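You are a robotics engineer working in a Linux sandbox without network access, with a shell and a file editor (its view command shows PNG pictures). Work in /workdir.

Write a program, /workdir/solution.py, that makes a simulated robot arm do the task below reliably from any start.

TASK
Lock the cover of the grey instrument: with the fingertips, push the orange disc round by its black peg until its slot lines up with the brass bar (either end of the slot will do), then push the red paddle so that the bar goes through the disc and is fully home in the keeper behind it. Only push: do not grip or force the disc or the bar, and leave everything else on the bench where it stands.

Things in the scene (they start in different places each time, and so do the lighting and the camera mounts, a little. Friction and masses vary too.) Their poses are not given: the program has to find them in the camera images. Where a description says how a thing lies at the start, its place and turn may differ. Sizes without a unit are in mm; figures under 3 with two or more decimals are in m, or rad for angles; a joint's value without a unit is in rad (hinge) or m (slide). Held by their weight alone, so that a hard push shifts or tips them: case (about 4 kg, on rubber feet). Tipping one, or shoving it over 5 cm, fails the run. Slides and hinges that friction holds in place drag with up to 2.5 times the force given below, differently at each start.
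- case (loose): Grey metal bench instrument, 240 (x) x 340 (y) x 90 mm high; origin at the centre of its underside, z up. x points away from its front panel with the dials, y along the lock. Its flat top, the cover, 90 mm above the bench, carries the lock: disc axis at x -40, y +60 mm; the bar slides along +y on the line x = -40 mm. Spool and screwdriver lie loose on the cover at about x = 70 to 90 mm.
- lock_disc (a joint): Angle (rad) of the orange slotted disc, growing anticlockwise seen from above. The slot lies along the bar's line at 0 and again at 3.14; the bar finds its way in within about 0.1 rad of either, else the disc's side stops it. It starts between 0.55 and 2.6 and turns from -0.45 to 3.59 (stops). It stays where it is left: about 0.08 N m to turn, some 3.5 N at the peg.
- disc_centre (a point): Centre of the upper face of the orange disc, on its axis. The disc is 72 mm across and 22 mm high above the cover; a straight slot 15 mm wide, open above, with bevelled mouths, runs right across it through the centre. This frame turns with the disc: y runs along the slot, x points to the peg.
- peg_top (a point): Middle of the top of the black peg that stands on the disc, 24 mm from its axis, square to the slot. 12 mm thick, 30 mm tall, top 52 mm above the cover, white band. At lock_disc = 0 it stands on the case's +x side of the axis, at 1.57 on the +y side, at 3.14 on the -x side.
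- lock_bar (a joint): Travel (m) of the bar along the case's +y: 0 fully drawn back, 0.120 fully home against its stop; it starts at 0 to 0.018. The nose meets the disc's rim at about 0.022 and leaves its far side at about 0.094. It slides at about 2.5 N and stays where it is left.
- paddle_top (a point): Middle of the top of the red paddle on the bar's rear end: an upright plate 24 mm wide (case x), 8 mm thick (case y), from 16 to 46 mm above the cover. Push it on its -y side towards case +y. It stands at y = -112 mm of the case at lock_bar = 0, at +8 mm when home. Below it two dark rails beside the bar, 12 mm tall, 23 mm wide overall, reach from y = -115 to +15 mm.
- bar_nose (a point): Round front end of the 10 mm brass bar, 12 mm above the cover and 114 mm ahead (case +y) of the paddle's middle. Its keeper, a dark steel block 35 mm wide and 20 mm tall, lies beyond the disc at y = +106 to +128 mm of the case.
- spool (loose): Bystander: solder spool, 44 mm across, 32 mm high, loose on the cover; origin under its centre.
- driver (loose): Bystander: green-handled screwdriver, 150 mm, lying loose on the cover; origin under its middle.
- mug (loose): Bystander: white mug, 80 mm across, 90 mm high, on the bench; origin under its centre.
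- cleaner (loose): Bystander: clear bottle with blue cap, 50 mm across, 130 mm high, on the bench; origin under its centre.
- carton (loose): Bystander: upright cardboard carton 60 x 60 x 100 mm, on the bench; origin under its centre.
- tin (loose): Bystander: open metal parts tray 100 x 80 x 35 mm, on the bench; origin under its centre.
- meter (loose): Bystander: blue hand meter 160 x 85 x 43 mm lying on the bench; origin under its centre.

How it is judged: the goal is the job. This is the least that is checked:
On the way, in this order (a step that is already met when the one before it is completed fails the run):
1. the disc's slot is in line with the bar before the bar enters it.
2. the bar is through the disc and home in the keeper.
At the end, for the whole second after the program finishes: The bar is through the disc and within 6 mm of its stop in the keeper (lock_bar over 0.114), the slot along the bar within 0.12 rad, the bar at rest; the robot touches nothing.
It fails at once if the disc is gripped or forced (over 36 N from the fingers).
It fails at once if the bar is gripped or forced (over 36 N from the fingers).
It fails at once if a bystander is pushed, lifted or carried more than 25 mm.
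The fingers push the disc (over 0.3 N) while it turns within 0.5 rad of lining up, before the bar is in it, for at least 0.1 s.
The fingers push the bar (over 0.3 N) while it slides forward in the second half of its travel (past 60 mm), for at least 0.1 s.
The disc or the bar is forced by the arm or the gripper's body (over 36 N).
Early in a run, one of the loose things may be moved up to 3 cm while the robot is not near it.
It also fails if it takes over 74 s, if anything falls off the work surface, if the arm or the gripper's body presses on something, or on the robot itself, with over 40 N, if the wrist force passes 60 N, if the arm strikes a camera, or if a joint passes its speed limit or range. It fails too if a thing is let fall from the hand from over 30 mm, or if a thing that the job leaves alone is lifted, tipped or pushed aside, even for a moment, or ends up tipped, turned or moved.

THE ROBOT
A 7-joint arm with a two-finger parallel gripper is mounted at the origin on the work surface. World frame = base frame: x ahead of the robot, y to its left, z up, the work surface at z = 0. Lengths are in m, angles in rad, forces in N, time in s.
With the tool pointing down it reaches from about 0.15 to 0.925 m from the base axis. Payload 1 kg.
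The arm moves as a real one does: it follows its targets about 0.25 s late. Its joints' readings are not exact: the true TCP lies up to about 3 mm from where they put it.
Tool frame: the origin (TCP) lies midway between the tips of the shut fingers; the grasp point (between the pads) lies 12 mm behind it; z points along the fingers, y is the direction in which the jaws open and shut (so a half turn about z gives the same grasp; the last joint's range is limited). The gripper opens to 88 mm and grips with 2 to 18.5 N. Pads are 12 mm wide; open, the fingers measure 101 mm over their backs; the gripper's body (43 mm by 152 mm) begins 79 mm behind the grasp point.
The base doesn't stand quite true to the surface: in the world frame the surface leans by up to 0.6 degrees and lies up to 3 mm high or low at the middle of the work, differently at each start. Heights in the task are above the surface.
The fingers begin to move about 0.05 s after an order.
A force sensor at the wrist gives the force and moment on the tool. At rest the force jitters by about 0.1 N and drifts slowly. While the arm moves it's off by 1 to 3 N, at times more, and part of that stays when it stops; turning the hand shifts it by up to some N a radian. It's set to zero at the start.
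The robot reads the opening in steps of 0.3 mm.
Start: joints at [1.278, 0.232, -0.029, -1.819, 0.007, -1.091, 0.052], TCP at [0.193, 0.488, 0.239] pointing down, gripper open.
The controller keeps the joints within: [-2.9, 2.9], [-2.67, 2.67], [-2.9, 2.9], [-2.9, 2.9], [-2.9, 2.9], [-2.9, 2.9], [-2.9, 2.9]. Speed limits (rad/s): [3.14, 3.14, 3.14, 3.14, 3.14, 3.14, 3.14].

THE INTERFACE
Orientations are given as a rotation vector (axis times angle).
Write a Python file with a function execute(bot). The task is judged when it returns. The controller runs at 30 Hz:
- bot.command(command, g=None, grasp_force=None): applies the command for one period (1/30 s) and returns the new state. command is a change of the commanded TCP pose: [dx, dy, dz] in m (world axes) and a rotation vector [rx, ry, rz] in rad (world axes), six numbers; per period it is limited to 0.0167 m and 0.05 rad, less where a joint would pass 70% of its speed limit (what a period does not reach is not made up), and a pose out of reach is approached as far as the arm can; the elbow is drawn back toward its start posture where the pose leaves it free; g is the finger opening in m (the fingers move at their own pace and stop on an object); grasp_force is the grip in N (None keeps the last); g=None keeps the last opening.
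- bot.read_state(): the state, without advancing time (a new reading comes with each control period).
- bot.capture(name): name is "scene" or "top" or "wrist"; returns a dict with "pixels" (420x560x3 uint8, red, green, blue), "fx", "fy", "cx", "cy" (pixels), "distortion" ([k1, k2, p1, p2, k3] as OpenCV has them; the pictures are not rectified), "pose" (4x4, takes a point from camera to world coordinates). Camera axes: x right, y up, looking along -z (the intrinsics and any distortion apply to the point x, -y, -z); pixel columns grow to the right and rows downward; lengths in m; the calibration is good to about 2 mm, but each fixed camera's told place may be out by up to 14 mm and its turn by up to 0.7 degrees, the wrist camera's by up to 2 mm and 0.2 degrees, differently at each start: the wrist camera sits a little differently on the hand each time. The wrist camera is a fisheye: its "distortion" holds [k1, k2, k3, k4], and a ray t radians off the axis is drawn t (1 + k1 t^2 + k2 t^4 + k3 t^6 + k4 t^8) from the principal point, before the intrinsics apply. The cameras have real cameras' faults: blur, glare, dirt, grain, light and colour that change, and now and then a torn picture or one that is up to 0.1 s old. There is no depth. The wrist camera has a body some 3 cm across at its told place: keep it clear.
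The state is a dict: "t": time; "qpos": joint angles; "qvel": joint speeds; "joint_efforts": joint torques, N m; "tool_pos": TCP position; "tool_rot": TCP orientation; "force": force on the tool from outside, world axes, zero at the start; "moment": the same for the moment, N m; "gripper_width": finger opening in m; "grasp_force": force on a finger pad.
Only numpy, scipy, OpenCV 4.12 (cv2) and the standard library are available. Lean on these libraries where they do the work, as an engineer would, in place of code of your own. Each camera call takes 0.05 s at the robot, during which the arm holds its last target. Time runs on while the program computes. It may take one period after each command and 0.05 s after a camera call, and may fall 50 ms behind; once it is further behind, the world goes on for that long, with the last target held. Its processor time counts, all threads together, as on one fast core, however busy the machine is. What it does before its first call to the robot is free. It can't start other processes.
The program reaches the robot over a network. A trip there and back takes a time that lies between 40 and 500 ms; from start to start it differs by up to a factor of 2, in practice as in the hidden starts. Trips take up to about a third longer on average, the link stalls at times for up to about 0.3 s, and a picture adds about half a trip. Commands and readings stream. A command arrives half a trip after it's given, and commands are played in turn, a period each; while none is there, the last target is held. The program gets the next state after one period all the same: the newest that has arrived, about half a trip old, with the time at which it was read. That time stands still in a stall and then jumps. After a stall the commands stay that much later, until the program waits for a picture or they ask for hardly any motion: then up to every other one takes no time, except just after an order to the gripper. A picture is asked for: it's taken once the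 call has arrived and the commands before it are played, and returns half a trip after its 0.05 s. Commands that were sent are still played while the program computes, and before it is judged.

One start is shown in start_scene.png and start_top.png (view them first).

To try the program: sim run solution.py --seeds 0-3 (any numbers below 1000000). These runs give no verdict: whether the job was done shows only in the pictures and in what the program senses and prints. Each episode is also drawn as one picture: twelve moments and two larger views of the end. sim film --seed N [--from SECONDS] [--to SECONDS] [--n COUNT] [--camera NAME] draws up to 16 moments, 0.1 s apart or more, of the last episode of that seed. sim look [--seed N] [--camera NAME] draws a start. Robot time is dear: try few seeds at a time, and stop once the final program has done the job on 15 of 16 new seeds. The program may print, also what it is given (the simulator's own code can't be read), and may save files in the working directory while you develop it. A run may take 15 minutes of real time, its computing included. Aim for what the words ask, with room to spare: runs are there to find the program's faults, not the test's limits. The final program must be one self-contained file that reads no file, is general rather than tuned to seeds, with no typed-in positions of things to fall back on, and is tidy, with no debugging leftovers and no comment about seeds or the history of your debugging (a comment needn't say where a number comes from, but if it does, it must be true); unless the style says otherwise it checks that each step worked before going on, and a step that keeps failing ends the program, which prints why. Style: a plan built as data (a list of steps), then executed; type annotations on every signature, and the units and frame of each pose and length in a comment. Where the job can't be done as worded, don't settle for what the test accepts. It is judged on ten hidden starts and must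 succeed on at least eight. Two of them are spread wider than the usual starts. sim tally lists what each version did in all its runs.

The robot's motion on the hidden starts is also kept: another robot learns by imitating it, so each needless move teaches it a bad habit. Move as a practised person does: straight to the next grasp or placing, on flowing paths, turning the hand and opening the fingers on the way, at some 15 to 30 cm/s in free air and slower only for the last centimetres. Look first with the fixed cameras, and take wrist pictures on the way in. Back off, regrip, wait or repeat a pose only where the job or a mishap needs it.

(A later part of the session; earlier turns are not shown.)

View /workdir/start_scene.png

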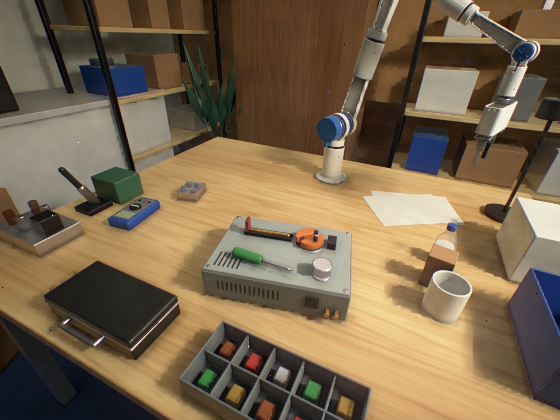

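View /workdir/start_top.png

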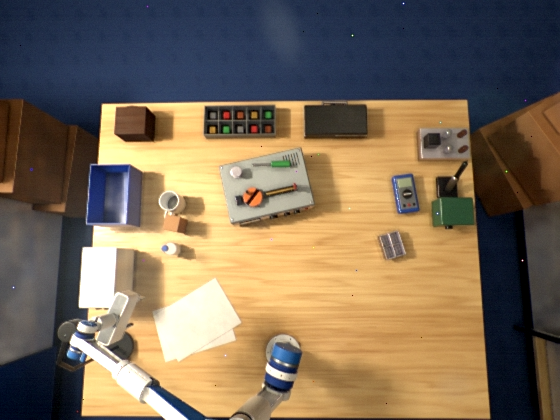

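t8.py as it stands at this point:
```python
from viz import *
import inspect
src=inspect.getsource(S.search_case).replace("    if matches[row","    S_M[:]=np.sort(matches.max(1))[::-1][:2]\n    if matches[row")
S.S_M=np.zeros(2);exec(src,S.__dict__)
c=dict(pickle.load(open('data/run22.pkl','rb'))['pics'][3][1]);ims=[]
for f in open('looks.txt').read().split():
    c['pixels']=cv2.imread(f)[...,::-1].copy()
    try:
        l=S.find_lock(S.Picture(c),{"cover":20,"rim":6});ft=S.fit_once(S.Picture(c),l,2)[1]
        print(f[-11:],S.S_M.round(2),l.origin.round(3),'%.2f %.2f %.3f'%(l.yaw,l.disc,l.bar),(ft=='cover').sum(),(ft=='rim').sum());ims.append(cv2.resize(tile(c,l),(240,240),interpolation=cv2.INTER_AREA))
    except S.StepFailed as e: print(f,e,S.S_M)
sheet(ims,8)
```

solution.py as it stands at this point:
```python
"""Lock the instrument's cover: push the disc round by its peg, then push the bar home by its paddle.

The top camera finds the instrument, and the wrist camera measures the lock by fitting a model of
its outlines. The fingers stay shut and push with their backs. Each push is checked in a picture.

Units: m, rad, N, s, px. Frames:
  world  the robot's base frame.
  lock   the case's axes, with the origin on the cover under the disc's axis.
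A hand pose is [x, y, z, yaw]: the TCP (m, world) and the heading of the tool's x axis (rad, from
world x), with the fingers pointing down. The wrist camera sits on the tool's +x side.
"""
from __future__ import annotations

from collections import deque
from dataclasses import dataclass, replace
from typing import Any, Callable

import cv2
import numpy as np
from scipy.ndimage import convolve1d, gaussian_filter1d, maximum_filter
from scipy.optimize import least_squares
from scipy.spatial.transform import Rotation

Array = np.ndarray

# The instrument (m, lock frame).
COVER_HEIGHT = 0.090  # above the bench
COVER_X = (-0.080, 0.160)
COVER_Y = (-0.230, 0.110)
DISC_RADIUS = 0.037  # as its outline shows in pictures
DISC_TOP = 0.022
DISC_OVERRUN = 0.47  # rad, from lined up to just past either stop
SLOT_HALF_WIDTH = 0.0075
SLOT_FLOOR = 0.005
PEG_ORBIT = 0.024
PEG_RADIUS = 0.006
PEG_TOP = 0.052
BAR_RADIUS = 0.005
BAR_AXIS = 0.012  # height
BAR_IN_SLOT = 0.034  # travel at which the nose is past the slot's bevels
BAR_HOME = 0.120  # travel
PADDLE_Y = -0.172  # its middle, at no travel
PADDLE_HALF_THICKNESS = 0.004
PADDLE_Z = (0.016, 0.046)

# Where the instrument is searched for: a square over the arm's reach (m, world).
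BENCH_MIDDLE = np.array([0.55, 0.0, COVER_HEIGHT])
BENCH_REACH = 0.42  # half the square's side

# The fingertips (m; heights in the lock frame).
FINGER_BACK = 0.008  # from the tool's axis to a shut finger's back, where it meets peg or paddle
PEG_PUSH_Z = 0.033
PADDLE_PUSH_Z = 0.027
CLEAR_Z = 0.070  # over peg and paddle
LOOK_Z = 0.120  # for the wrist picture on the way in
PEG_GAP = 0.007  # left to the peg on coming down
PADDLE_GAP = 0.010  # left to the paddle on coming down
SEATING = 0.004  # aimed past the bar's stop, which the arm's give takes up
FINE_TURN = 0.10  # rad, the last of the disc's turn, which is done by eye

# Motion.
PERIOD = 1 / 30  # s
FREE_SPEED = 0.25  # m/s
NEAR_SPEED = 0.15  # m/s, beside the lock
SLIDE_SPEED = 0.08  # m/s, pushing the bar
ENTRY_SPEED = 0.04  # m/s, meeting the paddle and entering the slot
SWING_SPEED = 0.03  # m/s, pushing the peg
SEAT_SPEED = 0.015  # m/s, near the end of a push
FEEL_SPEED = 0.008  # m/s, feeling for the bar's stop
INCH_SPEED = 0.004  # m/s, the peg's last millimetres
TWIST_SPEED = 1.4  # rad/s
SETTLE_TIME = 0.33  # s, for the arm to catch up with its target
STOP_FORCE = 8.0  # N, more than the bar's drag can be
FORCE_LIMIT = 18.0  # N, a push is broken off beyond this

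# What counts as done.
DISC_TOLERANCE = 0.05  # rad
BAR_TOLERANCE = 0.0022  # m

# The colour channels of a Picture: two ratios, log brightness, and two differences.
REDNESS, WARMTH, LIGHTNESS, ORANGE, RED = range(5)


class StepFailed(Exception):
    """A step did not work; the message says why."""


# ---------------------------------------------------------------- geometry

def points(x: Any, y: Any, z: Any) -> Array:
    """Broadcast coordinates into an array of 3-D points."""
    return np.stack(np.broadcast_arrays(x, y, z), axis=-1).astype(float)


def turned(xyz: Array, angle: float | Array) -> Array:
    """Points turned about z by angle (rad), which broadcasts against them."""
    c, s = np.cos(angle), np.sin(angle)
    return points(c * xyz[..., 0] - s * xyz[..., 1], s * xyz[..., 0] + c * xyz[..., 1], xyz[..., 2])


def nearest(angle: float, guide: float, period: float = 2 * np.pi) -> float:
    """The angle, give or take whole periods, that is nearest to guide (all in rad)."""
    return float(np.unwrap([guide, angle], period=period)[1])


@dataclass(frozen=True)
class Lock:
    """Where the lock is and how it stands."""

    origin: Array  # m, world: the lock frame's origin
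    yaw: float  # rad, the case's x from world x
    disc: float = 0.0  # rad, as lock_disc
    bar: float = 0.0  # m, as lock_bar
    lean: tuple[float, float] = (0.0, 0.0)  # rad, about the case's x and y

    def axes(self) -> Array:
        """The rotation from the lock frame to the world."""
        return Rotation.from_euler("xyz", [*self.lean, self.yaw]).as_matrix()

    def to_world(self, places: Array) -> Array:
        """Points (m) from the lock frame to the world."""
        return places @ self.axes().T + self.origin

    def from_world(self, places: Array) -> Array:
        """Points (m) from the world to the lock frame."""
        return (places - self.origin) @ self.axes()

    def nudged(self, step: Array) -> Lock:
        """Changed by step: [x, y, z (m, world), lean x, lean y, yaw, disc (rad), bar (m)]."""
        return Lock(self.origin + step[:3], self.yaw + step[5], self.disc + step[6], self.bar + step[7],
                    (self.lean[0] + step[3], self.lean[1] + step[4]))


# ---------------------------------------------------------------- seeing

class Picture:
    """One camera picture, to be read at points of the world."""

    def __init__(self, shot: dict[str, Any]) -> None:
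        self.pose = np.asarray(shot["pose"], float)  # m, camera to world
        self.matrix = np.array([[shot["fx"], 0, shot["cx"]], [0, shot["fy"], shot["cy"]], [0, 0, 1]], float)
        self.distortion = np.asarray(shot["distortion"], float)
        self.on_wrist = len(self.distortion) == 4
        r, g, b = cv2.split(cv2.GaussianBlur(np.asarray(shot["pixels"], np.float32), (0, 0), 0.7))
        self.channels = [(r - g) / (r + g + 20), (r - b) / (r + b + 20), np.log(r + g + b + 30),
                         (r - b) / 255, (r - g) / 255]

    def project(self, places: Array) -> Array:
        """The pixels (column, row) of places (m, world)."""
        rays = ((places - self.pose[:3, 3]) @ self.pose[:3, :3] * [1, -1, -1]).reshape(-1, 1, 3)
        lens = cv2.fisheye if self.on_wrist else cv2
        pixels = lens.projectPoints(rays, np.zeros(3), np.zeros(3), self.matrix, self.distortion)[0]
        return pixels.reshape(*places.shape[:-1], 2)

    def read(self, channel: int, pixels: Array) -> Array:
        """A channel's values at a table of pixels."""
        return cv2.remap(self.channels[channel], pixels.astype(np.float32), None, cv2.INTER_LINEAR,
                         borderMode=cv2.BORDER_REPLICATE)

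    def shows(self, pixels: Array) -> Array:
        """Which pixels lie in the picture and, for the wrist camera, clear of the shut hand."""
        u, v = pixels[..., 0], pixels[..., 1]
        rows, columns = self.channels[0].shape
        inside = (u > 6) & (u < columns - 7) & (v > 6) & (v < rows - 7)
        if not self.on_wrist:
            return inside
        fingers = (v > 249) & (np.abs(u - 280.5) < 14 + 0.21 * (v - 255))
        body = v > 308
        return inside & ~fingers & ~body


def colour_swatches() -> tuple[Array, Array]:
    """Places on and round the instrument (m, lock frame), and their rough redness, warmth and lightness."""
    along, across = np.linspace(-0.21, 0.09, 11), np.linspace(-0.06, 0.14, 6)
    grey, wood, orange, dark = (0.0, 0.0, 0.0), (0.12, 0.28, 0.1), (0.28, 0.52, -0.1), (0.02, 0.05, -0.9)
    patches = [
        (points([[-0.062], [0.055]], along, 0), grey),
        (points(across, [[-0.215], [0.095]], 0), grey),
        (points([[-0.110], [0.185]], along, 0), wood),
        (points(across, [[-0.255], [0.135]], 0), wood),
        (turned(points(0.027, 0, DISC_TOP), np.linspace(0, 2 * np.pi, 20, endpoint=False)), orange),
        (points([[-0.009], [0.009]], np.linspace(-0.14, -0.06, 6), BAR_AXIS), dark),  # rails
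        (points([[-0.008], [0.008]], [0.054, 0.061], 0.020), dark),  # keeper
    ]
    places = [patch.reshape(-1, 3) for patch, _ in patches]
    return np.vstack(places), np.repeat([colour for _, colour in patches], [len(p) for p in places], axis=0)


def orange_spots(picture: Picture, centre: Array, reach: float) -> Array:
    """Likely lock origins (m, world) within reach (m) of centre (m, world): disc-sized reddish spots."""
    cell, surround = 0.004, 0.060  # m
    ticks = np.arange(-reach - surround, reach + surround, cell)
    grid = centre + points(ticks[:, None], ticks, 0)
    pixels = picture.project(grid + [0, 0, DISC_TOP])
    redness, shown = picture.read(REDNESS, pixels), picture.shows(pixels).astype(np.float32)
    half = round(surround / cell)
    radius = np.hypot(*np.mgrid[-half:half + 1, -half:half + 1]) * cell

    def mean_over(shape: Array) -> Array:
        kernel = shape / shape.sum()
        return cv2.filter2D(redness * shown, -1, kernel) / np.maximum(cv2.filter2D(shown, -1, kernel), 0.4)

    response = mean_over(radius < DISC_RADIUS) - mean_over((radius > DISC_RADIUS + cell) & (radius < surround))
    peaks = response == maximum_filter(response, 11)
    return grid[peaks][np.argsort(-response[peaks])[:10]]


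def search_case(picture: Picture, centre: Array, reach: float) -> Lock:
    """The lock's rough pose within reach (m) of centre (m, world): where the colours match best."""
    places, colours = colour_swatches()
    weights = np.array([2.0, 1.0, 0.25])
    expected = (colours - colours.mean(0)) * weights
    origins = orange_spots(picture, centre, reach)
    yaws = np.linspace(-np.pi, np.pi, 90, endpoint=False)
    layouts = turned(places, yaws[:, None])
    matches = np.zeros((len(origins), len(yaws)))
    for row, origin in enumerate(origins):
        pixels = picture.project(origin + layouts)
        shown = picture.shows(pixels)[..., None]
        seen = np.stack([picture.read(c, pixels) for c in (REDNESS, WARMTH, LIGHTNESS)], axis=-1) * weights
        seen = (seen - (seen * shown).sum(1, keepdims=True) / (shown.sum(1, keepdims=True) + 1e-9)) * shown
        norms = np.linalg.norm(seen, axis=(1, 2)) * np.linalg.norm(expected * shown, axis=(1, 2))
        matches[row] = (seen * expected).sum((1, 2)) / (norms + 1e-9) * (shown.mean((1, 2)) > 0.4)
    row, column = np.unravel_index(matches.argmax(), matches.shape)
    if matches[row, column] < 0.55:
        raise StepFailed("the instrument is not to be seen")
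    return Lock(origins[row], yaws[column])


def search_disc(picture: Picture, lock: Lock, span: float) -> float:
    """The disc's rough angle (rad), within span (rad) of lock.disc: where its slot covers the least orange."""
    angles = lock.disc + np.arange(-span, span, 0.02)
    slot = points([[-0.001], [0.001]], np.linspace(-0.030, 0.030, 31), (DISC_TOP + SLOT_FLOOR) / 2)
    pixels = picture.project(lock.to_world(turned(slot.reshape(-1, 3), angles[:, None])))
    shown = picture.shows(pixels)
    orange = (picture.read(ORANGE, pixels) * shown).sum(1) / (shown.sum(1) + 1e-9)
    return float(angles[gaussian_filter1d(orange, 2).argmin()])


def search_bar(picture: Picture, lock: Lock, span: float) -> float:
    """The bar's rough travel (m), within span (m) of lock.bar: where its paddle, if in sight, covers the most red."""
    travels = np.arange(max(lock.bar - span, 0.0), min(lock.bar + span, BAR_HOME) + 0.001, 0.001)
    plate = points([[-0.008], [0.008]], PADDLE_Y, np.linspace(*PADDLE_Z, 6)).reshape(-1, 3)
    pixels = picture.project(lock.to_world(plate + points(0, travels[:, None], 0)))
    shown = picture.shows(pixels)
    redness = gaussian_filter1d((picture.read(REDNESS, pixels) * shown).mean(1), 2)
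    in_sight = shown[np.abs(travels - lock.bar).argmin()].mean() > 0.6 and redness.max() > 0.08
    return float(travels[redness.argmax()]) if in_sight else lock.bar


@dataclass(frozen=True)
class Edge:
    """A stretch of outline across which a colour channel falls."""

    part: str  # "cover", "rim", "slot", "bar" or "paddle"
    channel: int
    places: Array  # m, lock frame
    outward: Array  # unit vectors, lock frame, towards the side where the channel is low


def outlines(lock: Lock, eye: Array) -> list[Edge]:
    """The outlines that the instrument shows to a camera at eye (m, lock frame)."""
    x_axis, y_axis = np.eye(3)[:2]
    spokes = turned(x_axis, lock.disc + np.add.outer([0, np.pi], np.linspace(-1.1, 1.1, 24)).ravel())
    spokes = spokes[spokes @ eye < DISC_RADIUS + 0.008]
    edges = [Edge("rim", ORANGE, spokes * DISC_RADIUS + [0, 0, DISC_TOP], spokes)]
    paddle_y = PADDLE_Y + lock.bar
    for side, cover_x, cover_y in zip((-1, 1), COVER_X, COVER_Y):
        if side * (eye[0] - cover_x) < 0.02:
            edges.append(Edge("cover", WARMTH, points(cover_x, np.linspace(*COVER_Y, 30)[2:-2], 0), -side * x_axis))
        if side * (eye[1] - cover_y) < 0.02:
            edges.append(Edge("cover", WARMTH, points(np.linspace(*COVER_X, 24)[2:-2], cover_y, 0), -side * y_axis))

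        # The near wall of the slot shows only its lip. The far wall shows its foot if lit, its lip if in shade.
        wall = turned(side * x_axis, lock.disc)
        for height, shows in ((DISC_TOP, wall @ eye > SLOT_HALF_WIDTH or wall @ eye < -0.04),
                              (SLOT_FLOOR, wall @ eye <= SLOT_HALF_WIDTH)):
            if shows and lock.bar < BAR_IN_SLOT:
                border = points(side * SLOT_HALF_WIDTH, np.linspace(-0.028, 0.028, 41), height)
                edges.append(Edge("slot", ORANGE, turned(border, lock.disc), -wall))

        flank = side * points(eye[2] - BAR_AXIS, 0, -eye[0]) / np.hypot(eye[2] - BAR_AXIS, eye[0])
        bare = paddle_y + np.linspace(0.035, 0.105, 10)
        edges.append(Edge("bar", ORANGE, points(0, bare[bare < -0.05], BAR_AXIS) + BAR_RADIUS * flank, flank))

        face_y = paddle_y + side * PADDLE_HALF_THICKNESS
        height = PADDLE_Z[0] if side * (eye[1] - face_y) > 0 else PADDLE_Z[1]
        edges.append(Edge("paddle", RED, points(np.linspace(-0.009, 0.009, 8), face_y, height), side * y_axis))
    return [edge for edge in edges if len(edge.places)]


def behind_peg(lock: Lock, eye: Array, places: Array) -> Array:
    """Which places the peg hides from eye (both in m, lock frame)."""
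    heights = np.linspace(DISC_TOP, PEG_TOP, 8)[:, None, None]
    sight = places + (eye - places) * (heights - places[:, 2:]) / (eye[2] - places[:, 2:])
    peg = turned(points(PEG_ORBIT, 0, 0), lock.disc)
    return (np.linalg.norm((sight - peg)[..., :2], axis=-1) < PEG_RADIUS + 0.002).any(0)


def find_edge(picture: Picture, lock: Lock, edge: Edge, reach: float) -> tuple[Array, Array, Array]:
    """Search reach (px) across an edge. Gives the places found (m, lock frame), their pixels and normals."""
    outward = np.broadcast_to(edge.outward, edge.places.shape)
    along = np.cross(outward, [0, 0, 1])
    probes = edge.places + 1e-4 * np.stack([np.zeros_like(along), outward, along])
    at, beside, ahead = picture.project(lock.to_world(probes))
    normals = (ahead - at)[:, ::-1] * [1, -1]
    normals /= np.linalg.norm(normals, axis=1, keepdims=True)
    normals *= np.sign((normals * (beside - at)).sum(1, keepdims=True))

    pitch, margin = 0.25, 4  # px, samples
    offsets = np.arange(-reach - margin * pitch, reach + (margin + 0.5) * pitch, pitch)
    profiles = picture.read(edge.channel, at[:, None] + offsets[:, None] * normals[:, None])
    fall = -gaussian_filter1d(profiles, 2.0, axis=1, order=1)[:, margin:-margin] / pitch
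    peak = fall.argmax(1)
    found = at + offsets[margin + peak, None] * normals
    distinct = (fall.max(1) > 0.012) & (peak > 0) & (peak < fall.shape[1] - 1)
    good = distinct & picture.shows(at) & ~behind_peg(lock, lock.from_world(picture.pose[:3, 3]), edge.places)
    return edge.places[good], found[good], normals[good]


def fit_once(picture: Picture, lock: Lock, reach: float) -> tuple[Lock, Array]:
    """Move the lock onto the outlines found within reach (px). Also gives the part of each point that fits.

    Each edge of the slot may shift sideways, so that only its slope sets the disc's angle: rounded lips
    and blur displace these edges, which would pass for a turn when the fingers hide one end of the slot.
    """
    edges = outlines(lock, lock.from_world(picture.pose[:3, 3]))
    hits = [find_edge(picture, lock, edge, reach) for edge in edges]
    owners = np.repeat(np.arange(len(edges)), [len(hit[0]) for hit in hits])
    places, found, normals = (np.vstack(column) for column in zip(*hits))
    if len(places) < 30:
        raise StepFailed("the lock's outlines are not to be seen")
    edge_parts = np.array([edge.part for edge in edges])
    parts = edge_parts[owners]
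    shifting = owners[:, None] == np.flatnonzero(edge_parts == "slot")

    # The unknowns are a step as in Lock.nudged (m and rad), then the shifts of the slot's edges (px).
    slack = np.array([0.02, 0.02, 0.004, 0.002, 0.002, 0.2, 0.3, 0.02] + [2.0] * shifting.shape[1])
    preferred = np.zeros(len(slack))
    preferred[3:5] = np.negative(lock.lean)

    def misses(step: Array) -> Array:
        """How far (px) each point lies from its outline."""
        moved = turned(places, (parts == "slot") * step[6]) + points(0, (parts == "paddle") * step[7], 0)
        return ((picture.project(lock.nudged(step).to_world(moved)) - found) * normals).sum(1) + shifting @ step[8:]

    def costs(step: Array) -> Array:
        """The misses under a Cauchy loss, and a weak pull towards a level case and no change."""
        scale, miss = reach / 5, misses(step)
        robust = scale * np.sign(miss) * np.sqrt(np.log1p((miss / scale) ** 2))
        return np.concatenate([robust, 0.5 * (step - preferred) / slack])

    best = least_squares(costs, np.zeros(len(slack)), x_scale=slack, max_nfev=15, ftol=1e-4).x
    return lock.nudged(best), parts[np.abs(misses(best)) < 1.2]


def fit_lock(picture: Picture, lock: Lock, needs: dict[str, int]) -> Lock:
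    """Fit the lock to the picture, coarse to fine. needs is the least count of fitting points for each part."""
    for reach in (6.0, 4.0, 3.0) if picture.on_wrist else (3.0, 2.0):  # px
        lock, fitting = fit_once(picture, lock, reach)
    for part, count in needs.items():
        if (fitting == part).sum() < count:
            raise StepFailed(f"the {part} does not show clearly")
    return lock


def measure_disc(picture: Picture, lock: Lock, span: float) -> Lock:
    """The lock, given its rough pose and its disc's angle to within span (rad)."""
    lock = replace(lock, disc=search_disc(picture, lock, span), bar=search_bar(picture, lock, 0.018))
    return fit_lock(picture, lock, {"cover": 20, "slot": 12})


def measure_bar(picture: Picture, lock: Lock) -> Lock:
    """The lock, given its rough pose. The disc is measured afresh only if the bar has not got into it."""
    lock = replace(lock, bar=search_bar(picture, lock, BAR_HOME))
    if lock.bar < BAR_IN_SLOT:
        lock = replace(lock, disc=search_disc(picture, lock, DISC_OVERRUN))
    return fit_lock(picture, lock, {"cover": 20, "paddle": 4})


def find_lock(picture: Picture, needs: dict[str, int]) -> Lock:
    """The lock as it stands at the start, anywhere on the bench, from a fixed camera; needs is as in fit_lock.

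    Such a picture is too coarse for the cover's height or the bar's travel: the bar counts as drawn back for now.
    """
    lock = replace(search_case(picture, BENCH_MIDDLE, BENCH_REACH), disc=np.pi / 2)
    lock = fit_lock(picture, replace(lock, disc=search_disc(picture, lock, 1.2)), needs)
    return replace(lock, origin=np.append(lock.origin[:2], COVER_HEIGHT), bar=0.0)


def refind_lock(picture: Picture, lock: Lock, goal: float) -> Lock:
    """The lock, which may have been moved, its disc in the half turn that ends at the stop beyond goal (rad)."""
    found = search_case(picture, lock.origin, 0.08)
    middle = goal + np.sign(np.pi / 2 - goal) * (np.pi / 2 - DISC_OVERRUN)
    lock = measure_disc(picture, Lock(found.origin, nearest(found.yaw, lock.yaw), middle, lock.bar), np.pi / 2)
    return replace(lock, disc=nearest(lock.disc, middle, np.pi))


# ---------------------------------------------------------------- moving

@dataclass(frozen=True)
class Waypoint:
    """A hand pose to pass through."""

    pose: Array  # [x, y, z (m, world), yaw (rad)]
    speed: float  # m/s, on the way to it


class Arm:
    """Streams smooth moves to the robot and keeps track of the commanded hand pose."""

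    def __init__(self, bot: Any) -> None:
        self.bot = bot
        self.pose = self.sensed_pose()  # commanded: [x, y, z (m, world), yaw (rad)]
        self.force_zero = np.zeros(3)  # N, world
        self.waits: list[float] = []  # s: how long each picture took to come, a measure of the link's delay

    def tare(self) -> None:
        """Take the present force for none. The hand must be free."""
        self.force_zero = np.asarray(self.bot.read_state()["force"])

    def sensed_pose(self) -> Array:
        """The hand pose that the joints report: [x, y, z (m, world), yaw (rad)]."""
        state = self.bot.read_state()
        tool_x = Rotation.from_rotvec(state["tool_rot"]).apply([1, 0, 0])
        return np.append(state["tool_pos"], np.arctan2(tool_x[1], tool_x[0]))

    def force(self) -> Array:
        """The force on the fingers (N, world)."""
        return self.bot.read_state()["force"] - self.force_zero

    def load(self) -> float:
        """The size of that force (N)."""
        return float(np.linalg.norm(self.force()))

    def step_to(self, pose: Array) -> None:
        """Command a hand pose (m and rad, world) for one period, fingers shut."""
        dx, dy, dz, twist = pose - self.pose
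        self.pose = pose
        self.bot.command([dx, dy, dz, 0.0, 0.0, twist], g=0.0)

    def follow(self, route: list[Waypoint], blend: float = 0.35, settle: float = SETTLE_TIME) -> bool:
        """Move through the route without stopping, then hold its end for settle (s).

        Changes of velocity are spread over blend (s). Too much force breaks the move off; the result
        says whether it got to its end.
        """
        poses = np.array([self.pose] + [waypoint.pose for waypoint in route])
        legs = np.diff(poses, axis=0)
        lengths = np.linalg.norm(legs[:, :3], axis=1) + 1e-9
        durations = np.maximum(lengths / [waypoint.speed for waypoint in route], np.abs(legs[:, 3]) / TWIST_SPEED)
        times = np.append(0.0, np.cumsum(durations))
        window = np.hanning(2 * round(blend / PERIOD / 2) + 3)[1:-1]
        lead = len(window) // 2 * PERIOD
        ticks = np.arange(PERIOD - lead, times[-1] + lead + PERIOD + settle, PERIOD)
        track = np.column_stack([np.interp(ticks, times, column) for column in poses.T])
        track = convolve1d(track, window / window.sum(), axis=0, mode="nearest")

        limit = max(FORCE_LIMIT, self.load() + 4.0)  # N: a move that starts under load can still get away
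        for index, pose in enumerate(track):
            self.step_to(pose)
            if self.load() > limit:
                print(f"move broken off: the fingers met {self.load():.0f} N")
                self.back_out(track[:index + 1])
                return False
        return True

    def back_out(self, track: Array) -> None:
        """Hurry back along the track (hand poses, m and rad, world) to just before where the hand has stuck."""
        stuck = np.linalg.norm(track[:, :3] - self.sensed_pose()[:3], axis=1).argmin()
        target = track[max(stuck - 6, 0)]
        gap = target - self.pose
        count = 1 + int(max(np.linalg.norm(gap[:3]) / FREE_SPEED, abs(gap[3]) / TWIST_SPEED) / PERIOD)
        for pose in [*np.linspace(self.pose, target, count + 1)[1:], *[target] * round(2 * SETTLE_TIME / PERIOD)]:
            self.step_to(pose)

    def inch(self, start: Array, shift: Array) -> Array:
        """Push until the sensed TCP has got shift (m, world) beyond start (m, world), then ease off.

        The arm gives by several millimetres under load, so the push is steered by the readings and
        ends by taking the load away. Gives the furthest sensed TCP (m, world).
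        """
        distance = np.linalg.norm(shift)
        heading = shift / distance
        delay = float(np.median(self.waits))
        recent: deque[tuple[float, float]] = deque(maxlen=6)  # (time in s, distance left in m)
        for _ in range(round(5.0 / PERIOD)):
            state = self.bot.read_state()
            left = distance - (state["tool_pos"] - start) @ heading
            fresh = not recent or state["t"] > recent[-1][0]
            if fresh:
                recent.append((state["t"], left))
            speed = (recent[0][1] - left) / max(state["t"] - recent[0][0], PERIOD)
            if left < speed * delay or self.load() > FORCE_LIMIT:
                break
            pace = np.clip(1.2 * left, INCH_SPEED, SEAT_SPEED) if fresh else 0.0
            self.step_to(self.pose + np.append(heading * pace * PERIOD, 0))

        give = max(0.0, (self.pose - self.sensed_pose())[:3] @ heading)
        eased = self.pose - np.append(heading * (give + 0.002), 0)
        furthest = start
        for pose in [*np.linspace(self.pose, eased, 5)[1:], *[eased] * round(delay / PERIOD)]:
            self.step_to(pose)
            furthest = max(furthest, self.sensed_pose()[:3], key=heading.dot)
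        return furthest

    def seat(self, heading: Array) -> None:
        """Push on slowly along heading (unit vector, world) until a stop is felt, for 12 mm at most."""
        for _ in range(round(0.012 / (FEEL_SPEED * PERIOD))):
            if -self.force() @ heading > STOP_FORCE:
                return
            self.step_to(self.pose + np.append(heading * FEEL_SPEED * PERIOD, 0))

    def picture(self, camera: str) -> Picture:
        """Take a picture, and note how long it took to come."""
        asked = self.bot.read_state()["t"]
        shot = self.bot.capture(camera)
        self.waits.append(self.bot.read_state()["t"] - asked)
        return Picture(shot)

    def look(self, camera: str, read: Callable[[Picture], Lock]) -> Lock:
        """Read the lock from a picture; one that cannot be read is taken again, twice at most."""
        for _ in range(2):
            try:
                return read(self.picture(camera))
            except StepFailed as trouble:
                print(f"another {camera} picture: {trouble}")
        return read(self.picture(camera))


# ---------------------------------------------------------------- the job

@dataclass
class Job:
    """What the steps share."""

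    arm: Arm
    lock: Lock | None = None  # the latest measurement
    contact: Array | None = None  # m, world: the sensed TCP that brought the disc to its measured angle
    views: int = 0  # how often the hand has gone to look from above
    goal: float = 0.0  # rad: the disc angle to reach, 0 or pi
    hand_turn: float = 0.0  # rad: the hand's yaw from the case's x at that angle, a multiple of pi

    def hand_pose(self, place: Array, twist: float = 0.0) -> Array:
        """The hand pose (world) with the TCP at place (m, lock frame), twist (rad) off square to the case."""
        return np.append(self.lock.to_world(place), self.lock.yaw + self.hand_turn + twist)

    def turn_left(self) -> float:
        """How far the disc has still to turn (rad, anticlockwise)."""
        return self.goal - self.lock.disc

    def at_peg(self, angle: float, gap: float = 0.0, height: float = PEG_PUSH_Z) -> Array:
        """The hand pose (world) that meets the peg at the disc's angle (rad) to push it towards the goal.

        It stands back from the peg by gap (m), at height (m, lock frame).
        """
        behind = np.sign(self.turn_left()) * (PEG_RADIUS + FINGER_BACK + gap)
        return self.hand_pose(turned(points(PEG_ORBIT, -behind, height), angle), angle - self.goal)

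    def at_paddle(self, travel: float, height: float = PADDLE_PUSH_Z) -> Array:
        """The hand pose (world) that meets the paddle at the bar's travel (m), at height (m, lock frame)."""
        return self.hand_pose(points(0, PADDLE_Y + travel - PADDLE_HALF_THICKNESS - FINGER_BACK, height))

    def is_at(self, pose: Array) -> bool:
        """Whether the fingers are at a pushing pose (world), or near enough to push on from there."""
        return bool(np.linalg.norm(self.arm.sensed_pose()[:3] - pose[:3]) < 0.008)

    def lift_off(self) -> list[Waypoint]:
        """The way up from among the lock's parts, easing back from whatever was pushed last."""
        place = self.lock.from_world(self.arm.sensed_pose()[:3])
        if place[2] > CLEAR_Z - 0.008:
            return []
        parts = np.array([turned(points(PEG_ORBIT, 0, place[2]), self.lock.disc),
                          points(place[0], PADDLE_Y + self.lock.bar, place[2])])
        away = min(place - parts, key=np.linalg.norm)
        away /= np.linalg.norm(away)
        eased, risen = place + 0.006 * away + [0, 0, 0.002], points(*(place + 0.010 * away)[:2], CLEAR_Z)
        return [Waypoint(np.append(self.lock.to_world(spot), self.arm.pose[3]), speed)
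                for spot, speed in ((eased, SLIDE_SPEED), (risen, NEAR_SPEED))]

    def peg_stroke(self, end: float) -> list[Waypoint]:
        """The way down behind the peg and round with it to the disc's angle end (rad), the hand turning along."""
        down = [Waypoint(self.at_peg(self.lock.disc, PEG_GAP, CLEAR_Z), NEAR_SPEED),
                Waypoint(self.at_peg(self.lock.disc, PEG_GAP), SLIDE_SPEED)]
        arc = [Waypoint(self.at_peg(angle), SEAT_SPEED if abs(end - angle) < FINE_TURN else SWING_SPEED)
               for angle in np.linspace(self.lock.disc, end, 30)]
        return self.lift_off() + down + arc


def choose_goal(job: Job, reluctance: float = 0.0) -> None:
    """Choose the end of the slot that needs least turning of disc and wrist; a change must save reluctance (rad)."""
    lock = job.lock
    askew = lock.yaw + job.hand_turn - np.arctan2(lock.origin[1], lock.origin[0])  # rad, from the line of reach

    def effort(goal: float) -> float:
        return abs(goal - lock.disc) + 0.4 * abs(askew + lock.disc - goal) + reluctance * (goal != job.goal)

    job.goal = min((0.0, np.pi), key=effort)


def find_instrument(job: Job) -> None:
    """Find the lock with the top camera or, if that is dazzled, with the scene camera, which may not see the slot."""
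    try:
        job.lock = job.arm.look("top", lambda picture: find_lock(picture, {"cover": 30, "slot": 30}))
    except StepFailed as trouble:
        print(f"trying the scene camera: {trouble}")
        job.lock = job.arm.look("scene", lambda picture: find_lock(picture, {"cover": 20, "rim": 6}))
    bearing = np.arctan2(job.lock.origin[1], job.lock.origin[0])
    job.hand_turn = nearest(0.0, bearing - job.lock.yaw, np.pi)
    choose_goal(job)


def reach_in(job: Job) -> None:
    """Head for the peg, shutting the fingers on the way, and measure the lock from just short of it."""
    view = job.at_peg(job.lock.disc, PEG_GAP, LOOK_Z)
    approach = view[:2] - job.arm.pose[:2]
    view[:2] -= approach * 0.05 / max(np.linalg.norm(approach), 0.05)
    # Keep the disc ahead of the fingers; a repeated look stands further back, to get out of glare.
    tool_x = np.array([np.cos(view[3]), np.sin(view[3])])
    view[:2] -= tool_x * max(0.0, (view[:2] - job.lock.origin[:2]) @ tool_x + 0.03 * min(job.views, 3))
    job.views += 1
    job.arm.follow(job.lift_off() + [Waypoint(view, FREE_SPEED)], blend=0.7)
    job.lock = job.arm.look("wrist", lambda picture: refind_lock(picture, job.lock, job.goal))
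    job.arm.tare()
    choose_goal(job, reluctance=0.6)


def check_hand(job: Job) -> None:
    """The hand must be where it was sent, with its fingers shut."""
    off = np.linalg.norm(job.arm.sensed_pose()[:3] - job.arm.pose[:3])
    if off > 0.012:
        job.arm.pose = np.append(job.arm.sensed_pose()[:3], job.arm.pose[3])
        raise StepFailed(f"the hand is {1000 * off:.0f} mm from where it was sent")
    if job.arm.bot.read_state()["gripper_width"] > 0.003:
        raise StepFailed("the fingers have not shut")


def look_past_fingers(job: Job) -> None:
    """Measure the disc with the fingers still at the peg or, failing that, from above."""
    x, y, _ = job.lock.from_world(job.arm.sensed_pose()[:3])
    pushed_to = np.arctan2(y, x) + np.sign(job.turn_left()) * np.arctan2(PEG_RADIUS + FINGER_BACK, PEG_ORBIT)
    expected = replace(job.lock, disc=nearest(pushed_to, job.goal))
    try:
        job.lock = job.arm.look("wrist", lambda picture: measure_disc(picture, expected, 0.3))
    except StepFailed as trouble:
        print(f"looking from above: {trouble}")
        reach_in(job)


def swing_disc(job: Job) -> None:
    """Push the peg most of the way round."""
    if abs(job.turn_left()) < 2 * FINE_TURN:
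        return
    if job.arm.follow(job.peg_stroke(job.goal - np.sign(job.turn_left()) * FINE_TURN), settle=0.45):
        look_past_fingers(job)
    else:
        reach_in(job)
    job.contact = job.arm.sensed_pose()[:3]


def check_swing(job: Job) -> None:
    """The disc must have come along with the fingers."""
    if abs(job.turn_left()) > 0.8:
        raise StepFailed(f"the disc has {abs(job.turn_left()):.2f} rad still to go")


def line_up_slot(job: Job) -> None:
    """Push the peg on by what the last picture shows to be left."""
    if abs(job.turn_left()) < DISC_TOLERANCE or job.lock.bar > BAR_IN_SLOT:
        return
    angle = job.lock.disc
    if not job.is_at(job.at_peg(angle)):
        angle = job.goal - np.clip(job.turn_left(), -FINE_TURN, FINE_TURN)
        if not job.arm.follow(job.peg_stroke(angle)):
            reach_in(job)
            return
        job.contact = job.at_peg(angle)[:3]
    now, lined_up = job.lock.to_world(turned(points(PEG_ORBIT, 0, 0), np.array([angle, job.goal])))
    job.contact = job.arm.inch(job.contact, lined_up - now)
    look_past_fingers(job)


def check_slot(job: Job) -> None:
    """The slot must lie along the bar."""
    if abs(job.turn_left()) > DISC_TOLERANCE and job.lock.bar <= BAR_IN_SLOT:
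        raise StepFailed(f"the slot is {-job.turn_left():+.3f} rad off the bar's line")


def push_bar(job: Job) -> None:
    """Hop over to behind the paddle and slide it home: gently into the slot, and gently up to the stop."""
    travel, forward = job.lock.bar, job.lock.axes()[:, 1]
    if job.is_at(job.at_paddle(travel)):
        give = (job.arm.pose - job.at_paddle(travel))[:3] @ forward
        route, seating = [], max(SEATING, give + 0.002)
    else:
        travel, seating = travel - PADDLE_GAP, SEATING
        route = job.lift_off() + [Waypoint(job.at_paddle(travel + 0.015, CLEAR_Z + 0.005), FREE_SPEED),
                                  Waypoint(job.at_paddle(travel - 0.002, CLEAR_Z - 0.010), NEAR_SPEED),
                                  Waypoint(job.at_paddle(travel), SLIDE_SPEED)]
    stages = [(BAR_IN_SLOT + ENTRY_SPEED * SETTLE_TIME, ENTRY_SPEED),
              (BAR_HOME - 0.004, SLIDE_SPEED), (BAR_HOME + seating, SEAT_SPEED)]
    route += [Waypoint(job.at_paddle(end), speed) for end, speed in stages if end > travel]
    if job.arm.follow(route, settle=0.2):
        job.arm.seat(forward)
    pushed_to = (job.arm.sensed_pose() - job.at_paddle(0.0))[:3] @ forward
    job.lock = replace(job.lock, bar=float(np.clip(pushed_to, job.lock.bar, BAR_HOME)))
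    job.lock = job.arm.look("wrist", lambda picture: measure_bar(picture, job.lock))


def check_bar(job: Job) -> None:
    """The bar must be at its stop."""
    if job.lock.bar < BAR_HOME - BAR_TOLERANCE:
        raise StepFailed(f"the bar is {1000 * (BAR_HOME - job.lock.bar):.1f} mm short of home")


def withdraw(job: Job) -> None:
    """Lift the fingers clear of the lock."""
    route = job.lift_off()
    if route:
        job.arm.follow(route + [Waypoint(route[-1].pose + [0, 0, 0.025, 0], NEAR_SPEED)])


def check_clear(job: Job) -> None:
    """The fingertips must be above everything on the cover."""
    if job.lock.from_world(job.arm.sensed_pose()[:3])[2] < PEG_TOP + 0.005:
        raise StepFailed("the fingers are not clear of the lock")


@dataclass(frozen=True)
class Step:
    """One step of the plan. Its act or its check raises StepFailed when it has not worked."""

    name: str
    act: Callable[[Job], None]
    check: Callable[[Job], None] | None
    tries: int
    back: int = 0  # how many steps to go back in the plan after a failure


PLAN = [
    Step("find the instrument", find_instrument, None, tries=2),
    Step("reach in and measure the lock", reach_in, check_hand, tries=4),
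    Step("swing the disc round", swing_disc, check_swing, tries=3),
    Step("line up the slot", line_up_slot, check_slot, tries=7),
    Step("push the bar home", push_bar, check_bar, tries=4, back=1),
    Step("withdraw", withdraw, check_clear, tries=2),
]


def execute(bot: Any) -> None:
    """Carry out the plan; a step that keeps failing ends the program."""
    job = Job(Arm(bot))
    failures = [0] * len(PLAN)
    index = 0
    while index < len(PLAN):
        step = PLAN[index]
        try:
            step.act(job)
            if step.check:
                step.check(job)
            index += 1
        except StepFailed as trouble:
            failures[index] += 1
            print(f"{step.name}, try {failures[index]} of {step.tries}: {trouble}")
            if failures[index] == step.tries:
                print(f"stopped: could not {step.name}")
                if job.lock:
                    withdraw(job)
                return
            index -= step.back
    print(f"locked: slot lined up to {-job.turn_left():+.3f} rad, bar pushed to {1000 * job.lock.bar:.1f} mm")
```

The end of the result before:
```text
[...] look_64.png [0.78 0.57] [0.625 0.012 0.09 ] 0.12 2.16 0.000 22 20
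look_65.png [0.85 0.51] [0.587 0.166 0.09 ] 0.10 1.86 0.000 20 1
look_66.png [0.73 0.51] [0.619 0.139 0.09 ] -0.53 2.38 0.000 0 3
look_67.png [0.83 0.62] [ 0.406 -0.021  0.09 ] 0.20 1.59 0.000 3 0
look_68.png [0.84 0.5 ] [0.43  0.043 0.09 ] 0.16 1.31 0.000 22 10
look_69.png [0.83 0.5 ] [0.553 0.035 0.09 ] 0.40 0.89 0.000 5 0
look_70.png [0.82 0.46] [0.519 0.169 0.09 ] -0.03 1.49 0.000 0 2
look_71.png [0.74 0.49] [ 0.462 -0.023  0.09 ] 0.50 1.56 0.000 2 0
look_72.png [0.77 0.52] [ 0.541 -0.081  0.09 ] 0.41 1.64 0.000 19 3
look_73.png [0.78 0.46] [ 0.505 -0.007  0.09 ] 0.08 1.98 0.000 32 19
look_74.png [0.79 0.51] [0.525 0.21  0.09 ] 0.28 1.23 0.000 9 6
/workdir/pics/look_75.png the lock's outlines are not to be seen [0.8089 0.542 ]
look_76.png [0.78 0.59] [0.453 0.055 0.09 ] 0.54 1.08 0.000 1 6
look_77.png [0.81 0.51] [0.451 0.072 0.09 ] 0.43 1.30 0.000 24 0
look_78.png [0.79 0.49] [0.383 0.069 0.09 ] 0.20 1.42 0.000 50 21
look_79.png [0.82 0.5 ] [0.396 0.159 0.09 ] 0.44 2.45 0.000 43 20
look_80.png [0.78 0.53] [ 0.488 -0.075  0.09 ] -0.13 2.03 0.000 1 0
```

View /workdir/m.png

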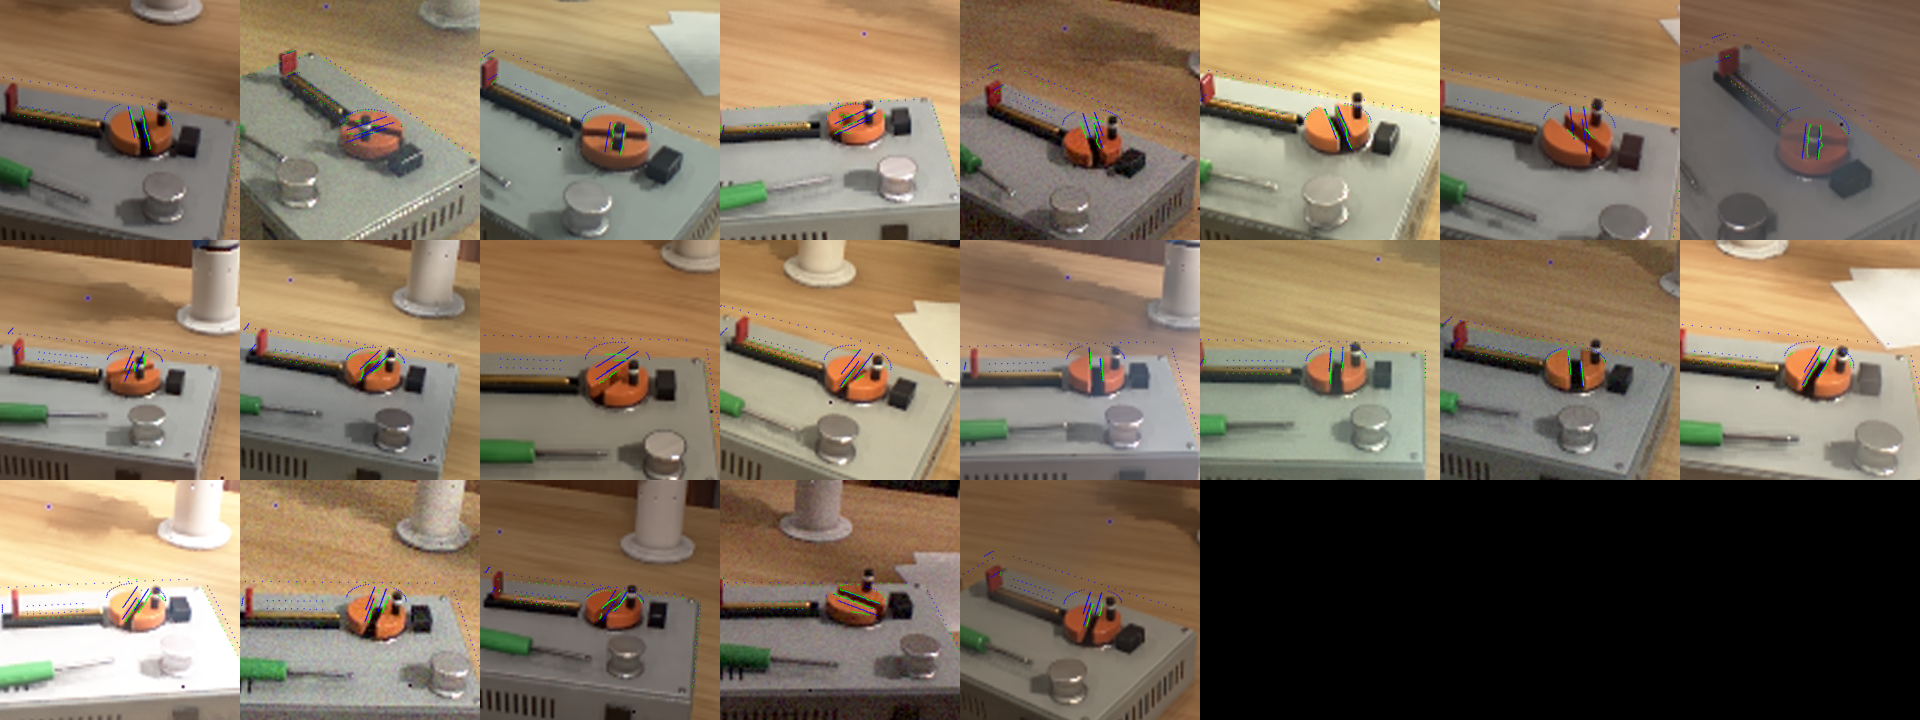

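```bash
cd /workdir; python3 - <<'E'
s=open('solution.py').read()
def rep(a,b):
    global s
    assert s.count(a)==1,(s.count(a),a)
    s=s.replace(a,b)
def between(a,b,new):
    global s
    i=s.index(a);j=s.index(b,i);s=s[:i]+new+s[j:]
between('def find_lock(','def refind_lock(','''def spot_lock(picture: Picture) -> Lock:
    """The lock, roughly, anywhere on the bench and as it stands at the start. The bar counts as drawn back."""
    lock = replace(search_case(picture, BENCH_MIDDLE, BENCH_REACH), disc=np.pi / 2)
    return replace(lock, disc=search_disc(picture, lock, 1.2))


def find_lock(picture: Picture) -> Lock:
    """The lock as spotted and then fitted from far above, too far to judge the cover's height or the bar's travel."""
    lock = fit_lock(picture, spot_lock(picture), {"cover": 30, "slot": 30})
    return replace(lock, origin=np.append(lock.origin[:2], COVER_HEIGHT), bar=0.0)


''')
rep('lambda picture: find_lock(picture, {"cover": 30, "slot": 30}))','find_lock)')
rep('lambda picture: find_lock(picture, {"cover": 20, "rim": 6}))','spot_lock)')
rep("with the scene camera, which may not see the slot.","roughly with the scene camera.")
open('solution.py','w').write(s)
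E
sed -i -e 's/S.find_lock(S.Picture(c),{"cover":20,"rim":6});ft=S.fit_once(S.Picture(c),l,2)\[1\]/S.spot_lock(S.Picture(c));ft=np.array([""])/' t8.py; python3 t8.py | cut -c1-70
cat solution.py tail.py > dev.py; sim run dev.py --seeds 10-11; python3 -m pyflakes solution.py; awk 'length>120{print FILENAME": "FNR}' solution.py
```

View /workdir/m.png

```text
look_57.png [0.85 0.53] [0.63  0.072 0.09 ] -0.21 1.45 0.000 0 0
look_58.png [0.77 0.63] [0.594 0.124 0.09 ] 0.21 1.61 0.000 0 0
look_59.png [0.79 0.45] [0.546 0.04  0.09 ] -0.56 1.57 0.000 0 0
look_60.png [0.62 0.51] [0.69  0.156 0.09 ] -2.51 0.51 0.000 0 0
look_61.png [0.84 0.45] [0.558 0.212 0.09 ] -0.35 1.93 0.000 0 0
look_62.png [0.8  0.52] [ 0.506 -0.052  0.09 ] 0.63 0.73 0.000 0 0
look_63.png [0.79 0.49] [0.542 0.016 0.09 ] -0.28 2.37 0.000 0 0
look_64.png [0.78 0.57] [0.634 0.016 0.09 ] 0.28 1.93 0.000 0 0
look_65.png [0.85 0.51] [0.614 0.172 0.09 ] 0.14 1.77 0.000 0 0
look_66.png [0.73 0.51] [0.646 0.148 0.09 ] -0.56 2.31 0.000 0 0
look_67.png [0.83 0.62] [ 0.45  -0.004  0.09 ] 0.28 1.33 0.000 0 0
look_68.png [0.84 0.5 ] [0.462 0.052 0.09 ] 0.14 0.99 0.000 0 0
look_69.png [0.83 0.5 ] [0.598 0.056 0.09 ] 0.49 0.71 0.000 0 0
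look_70.png [0.82 0.46] [0.55  0.176 0.09 ] 0.00 1.03 0.000 0 0
look_71.png [0.74 0.49] [ 0.498 -0.004  0.09 ] 0.49 1.53 0.000 0 0
look_72.png [0.77 0.52] [ 0.57  -0.064  0.09 ] 0.42 1.69 0.000 0 0
look_73.png [0.78 0.46] [0.522 0.    0.09 ] 0.07 1.91 0.000 0 0
look_74.png [0.79 0.51] [0.55  0.212 0.09 ] 0.42 1.15 0.000 0 0
look_75.png [0.81 0.54] [0.554 0.076 0.09 ] 0.28 0.79 0.000 0 0
look_76.png [0.78 0.59] [0.486 0.068 0.09 ] 0.56 1.13 0.000 0 0
look_77.png [0.81 0.51] [0.494 0.088 0.09 ] 0.42 1.37 0.000 0 0
look_78.png [0.79 0.49] [0.414 0.076 0.09 ] 0.07 1.05 0.000 0 0
look_79.png [0.82 0.5 ] [0.418 0.164 0.09 ] 0.42 2.75 0.000 0 0
look_80.png [0.78 0.53] [ 0.534 -0.052  0.09 ] -0.35 2.29 0.000 0 0
seed 10: ran (22.64 s, 0.23 s of it while the program computed)
  peaks (forces smoothed over 0.04 s; joint_speed as a share of its limit): {'wrist_N': 12.43, 'joint_speed': 0.31}
  printed:
    t 0.13 [658.1 -30.2  77.5] yaw -0.393 disc 1.603 (1.631) bar 0.9 (0) lean [-0.  0.] tcp [-628.3  300.7  160.4] F [ 0.   0.  -0.2]
    t 4.16 [657.6 -32.7  85.9] yaw -0.379 disc 1.588 (1.790) bar -0.0 (0) lean [0.001 0.005] tcp [-67.2   1.9 123.6] F [-0.1 -0.1  0. ]
    t 8.12 [658.  -31.   86.2] yaw -0.391 disc 0.431 (0.315) bar -2.2 (4) lean [ 0.001 -0.001] tcp [21.1 22.4 32.3] F [-3.7  4.8  3.7]
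    t 10.15 [657.9 -31.1  86.1] yaw -0.391 disc 0.053 (-0.006) bar -1.8 (0) lean [-0.    -0.002] tcp [23.2 13.9 32.6] F [ 0.1  0.5 -0.3]
    line up the slot, try 1 of 7: the slot is +0.053 rad off the bar's line
    t 13.57 [657.9 -31.2  86. ] yaw -0.391 disc -0.002 (-0.039) bar -1.7 (0) lean [ 0.    -0.002] tcp [22.4 12.3 33.6] F [ 0.8  3.2 -1.3]
    t 19.77 [659.4 -29.   85.8] yaw -0.389 disc -0.002 (-0.002) bar 118.8 (120) lean [-0.002  0.   ] tcp [ -1.1 -66.9  28. ] F [-3.  -9.5  6.2]
    locked: slot lined up to -0.002 rad, bar pushed to 118.8 mm
    saved 25
seed 11: ran (17.42 s, 0.34 s of it while the program computed)
  peaks (forces smoothed over 0.04 s; joint_speed as a share of its limit): {'wrist_N': 17.37, 'joint_speed': 0.28}
  printed:
    another top picture: the instrument is not to be seen
    another top picture: the instrument is not to be seen
    t 0.66 [509.7 169.   89.9] yaw -0.512 disc 0.908 (0.851) bar -0.0 (0) lean [0. 0.] tcp [-432.4  123.3  148.2] F [ 0.3 -0.  -0.1]
    t 3.58 [527.6 168.7  82.2] yaw -0.522 disc 0.844 (0.830) bar 12.3 (16) lean [-0.002  0.003] tcp [-68.7  31.6 127.5] F [-0.1 -0.3  0. ]
    t 6.93 [526.2 169.4  82.9] yaw -0.523 disc 0.348 (0.097) bar 12.8 (17) lean [-0.001 -0.002] tcp [20.6 22.7 32.5] F [-4.6  4.7  3.5]
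    t 8.82 [526.3 169.2  83.1] yaw -0.523 disc 0.029 (-0.091) bar 13.4 (15) lean [-0.001 -0.002] tcp [23.6 15.6 32. ] F [-1.   0.5  0.5]
    t 14.57 [527.4 171.2  82.2] yaw -0.523 disc 0.029 (0.029) bar 119.3 (120) lean [-0.005 -0.002] tcp [ -0.3 -64.5  28. ] F [ -4.3 -11.2  11. ]
    locked: slot lined up to +0.029 rad, bar pushed to 119.3 mm
    saved 24
seed 10 drawn, picture: /workdir/pics/film_28_10.png
seed 11 drawn, picture: /workdir/pics/film_28_11.png
2 run
```

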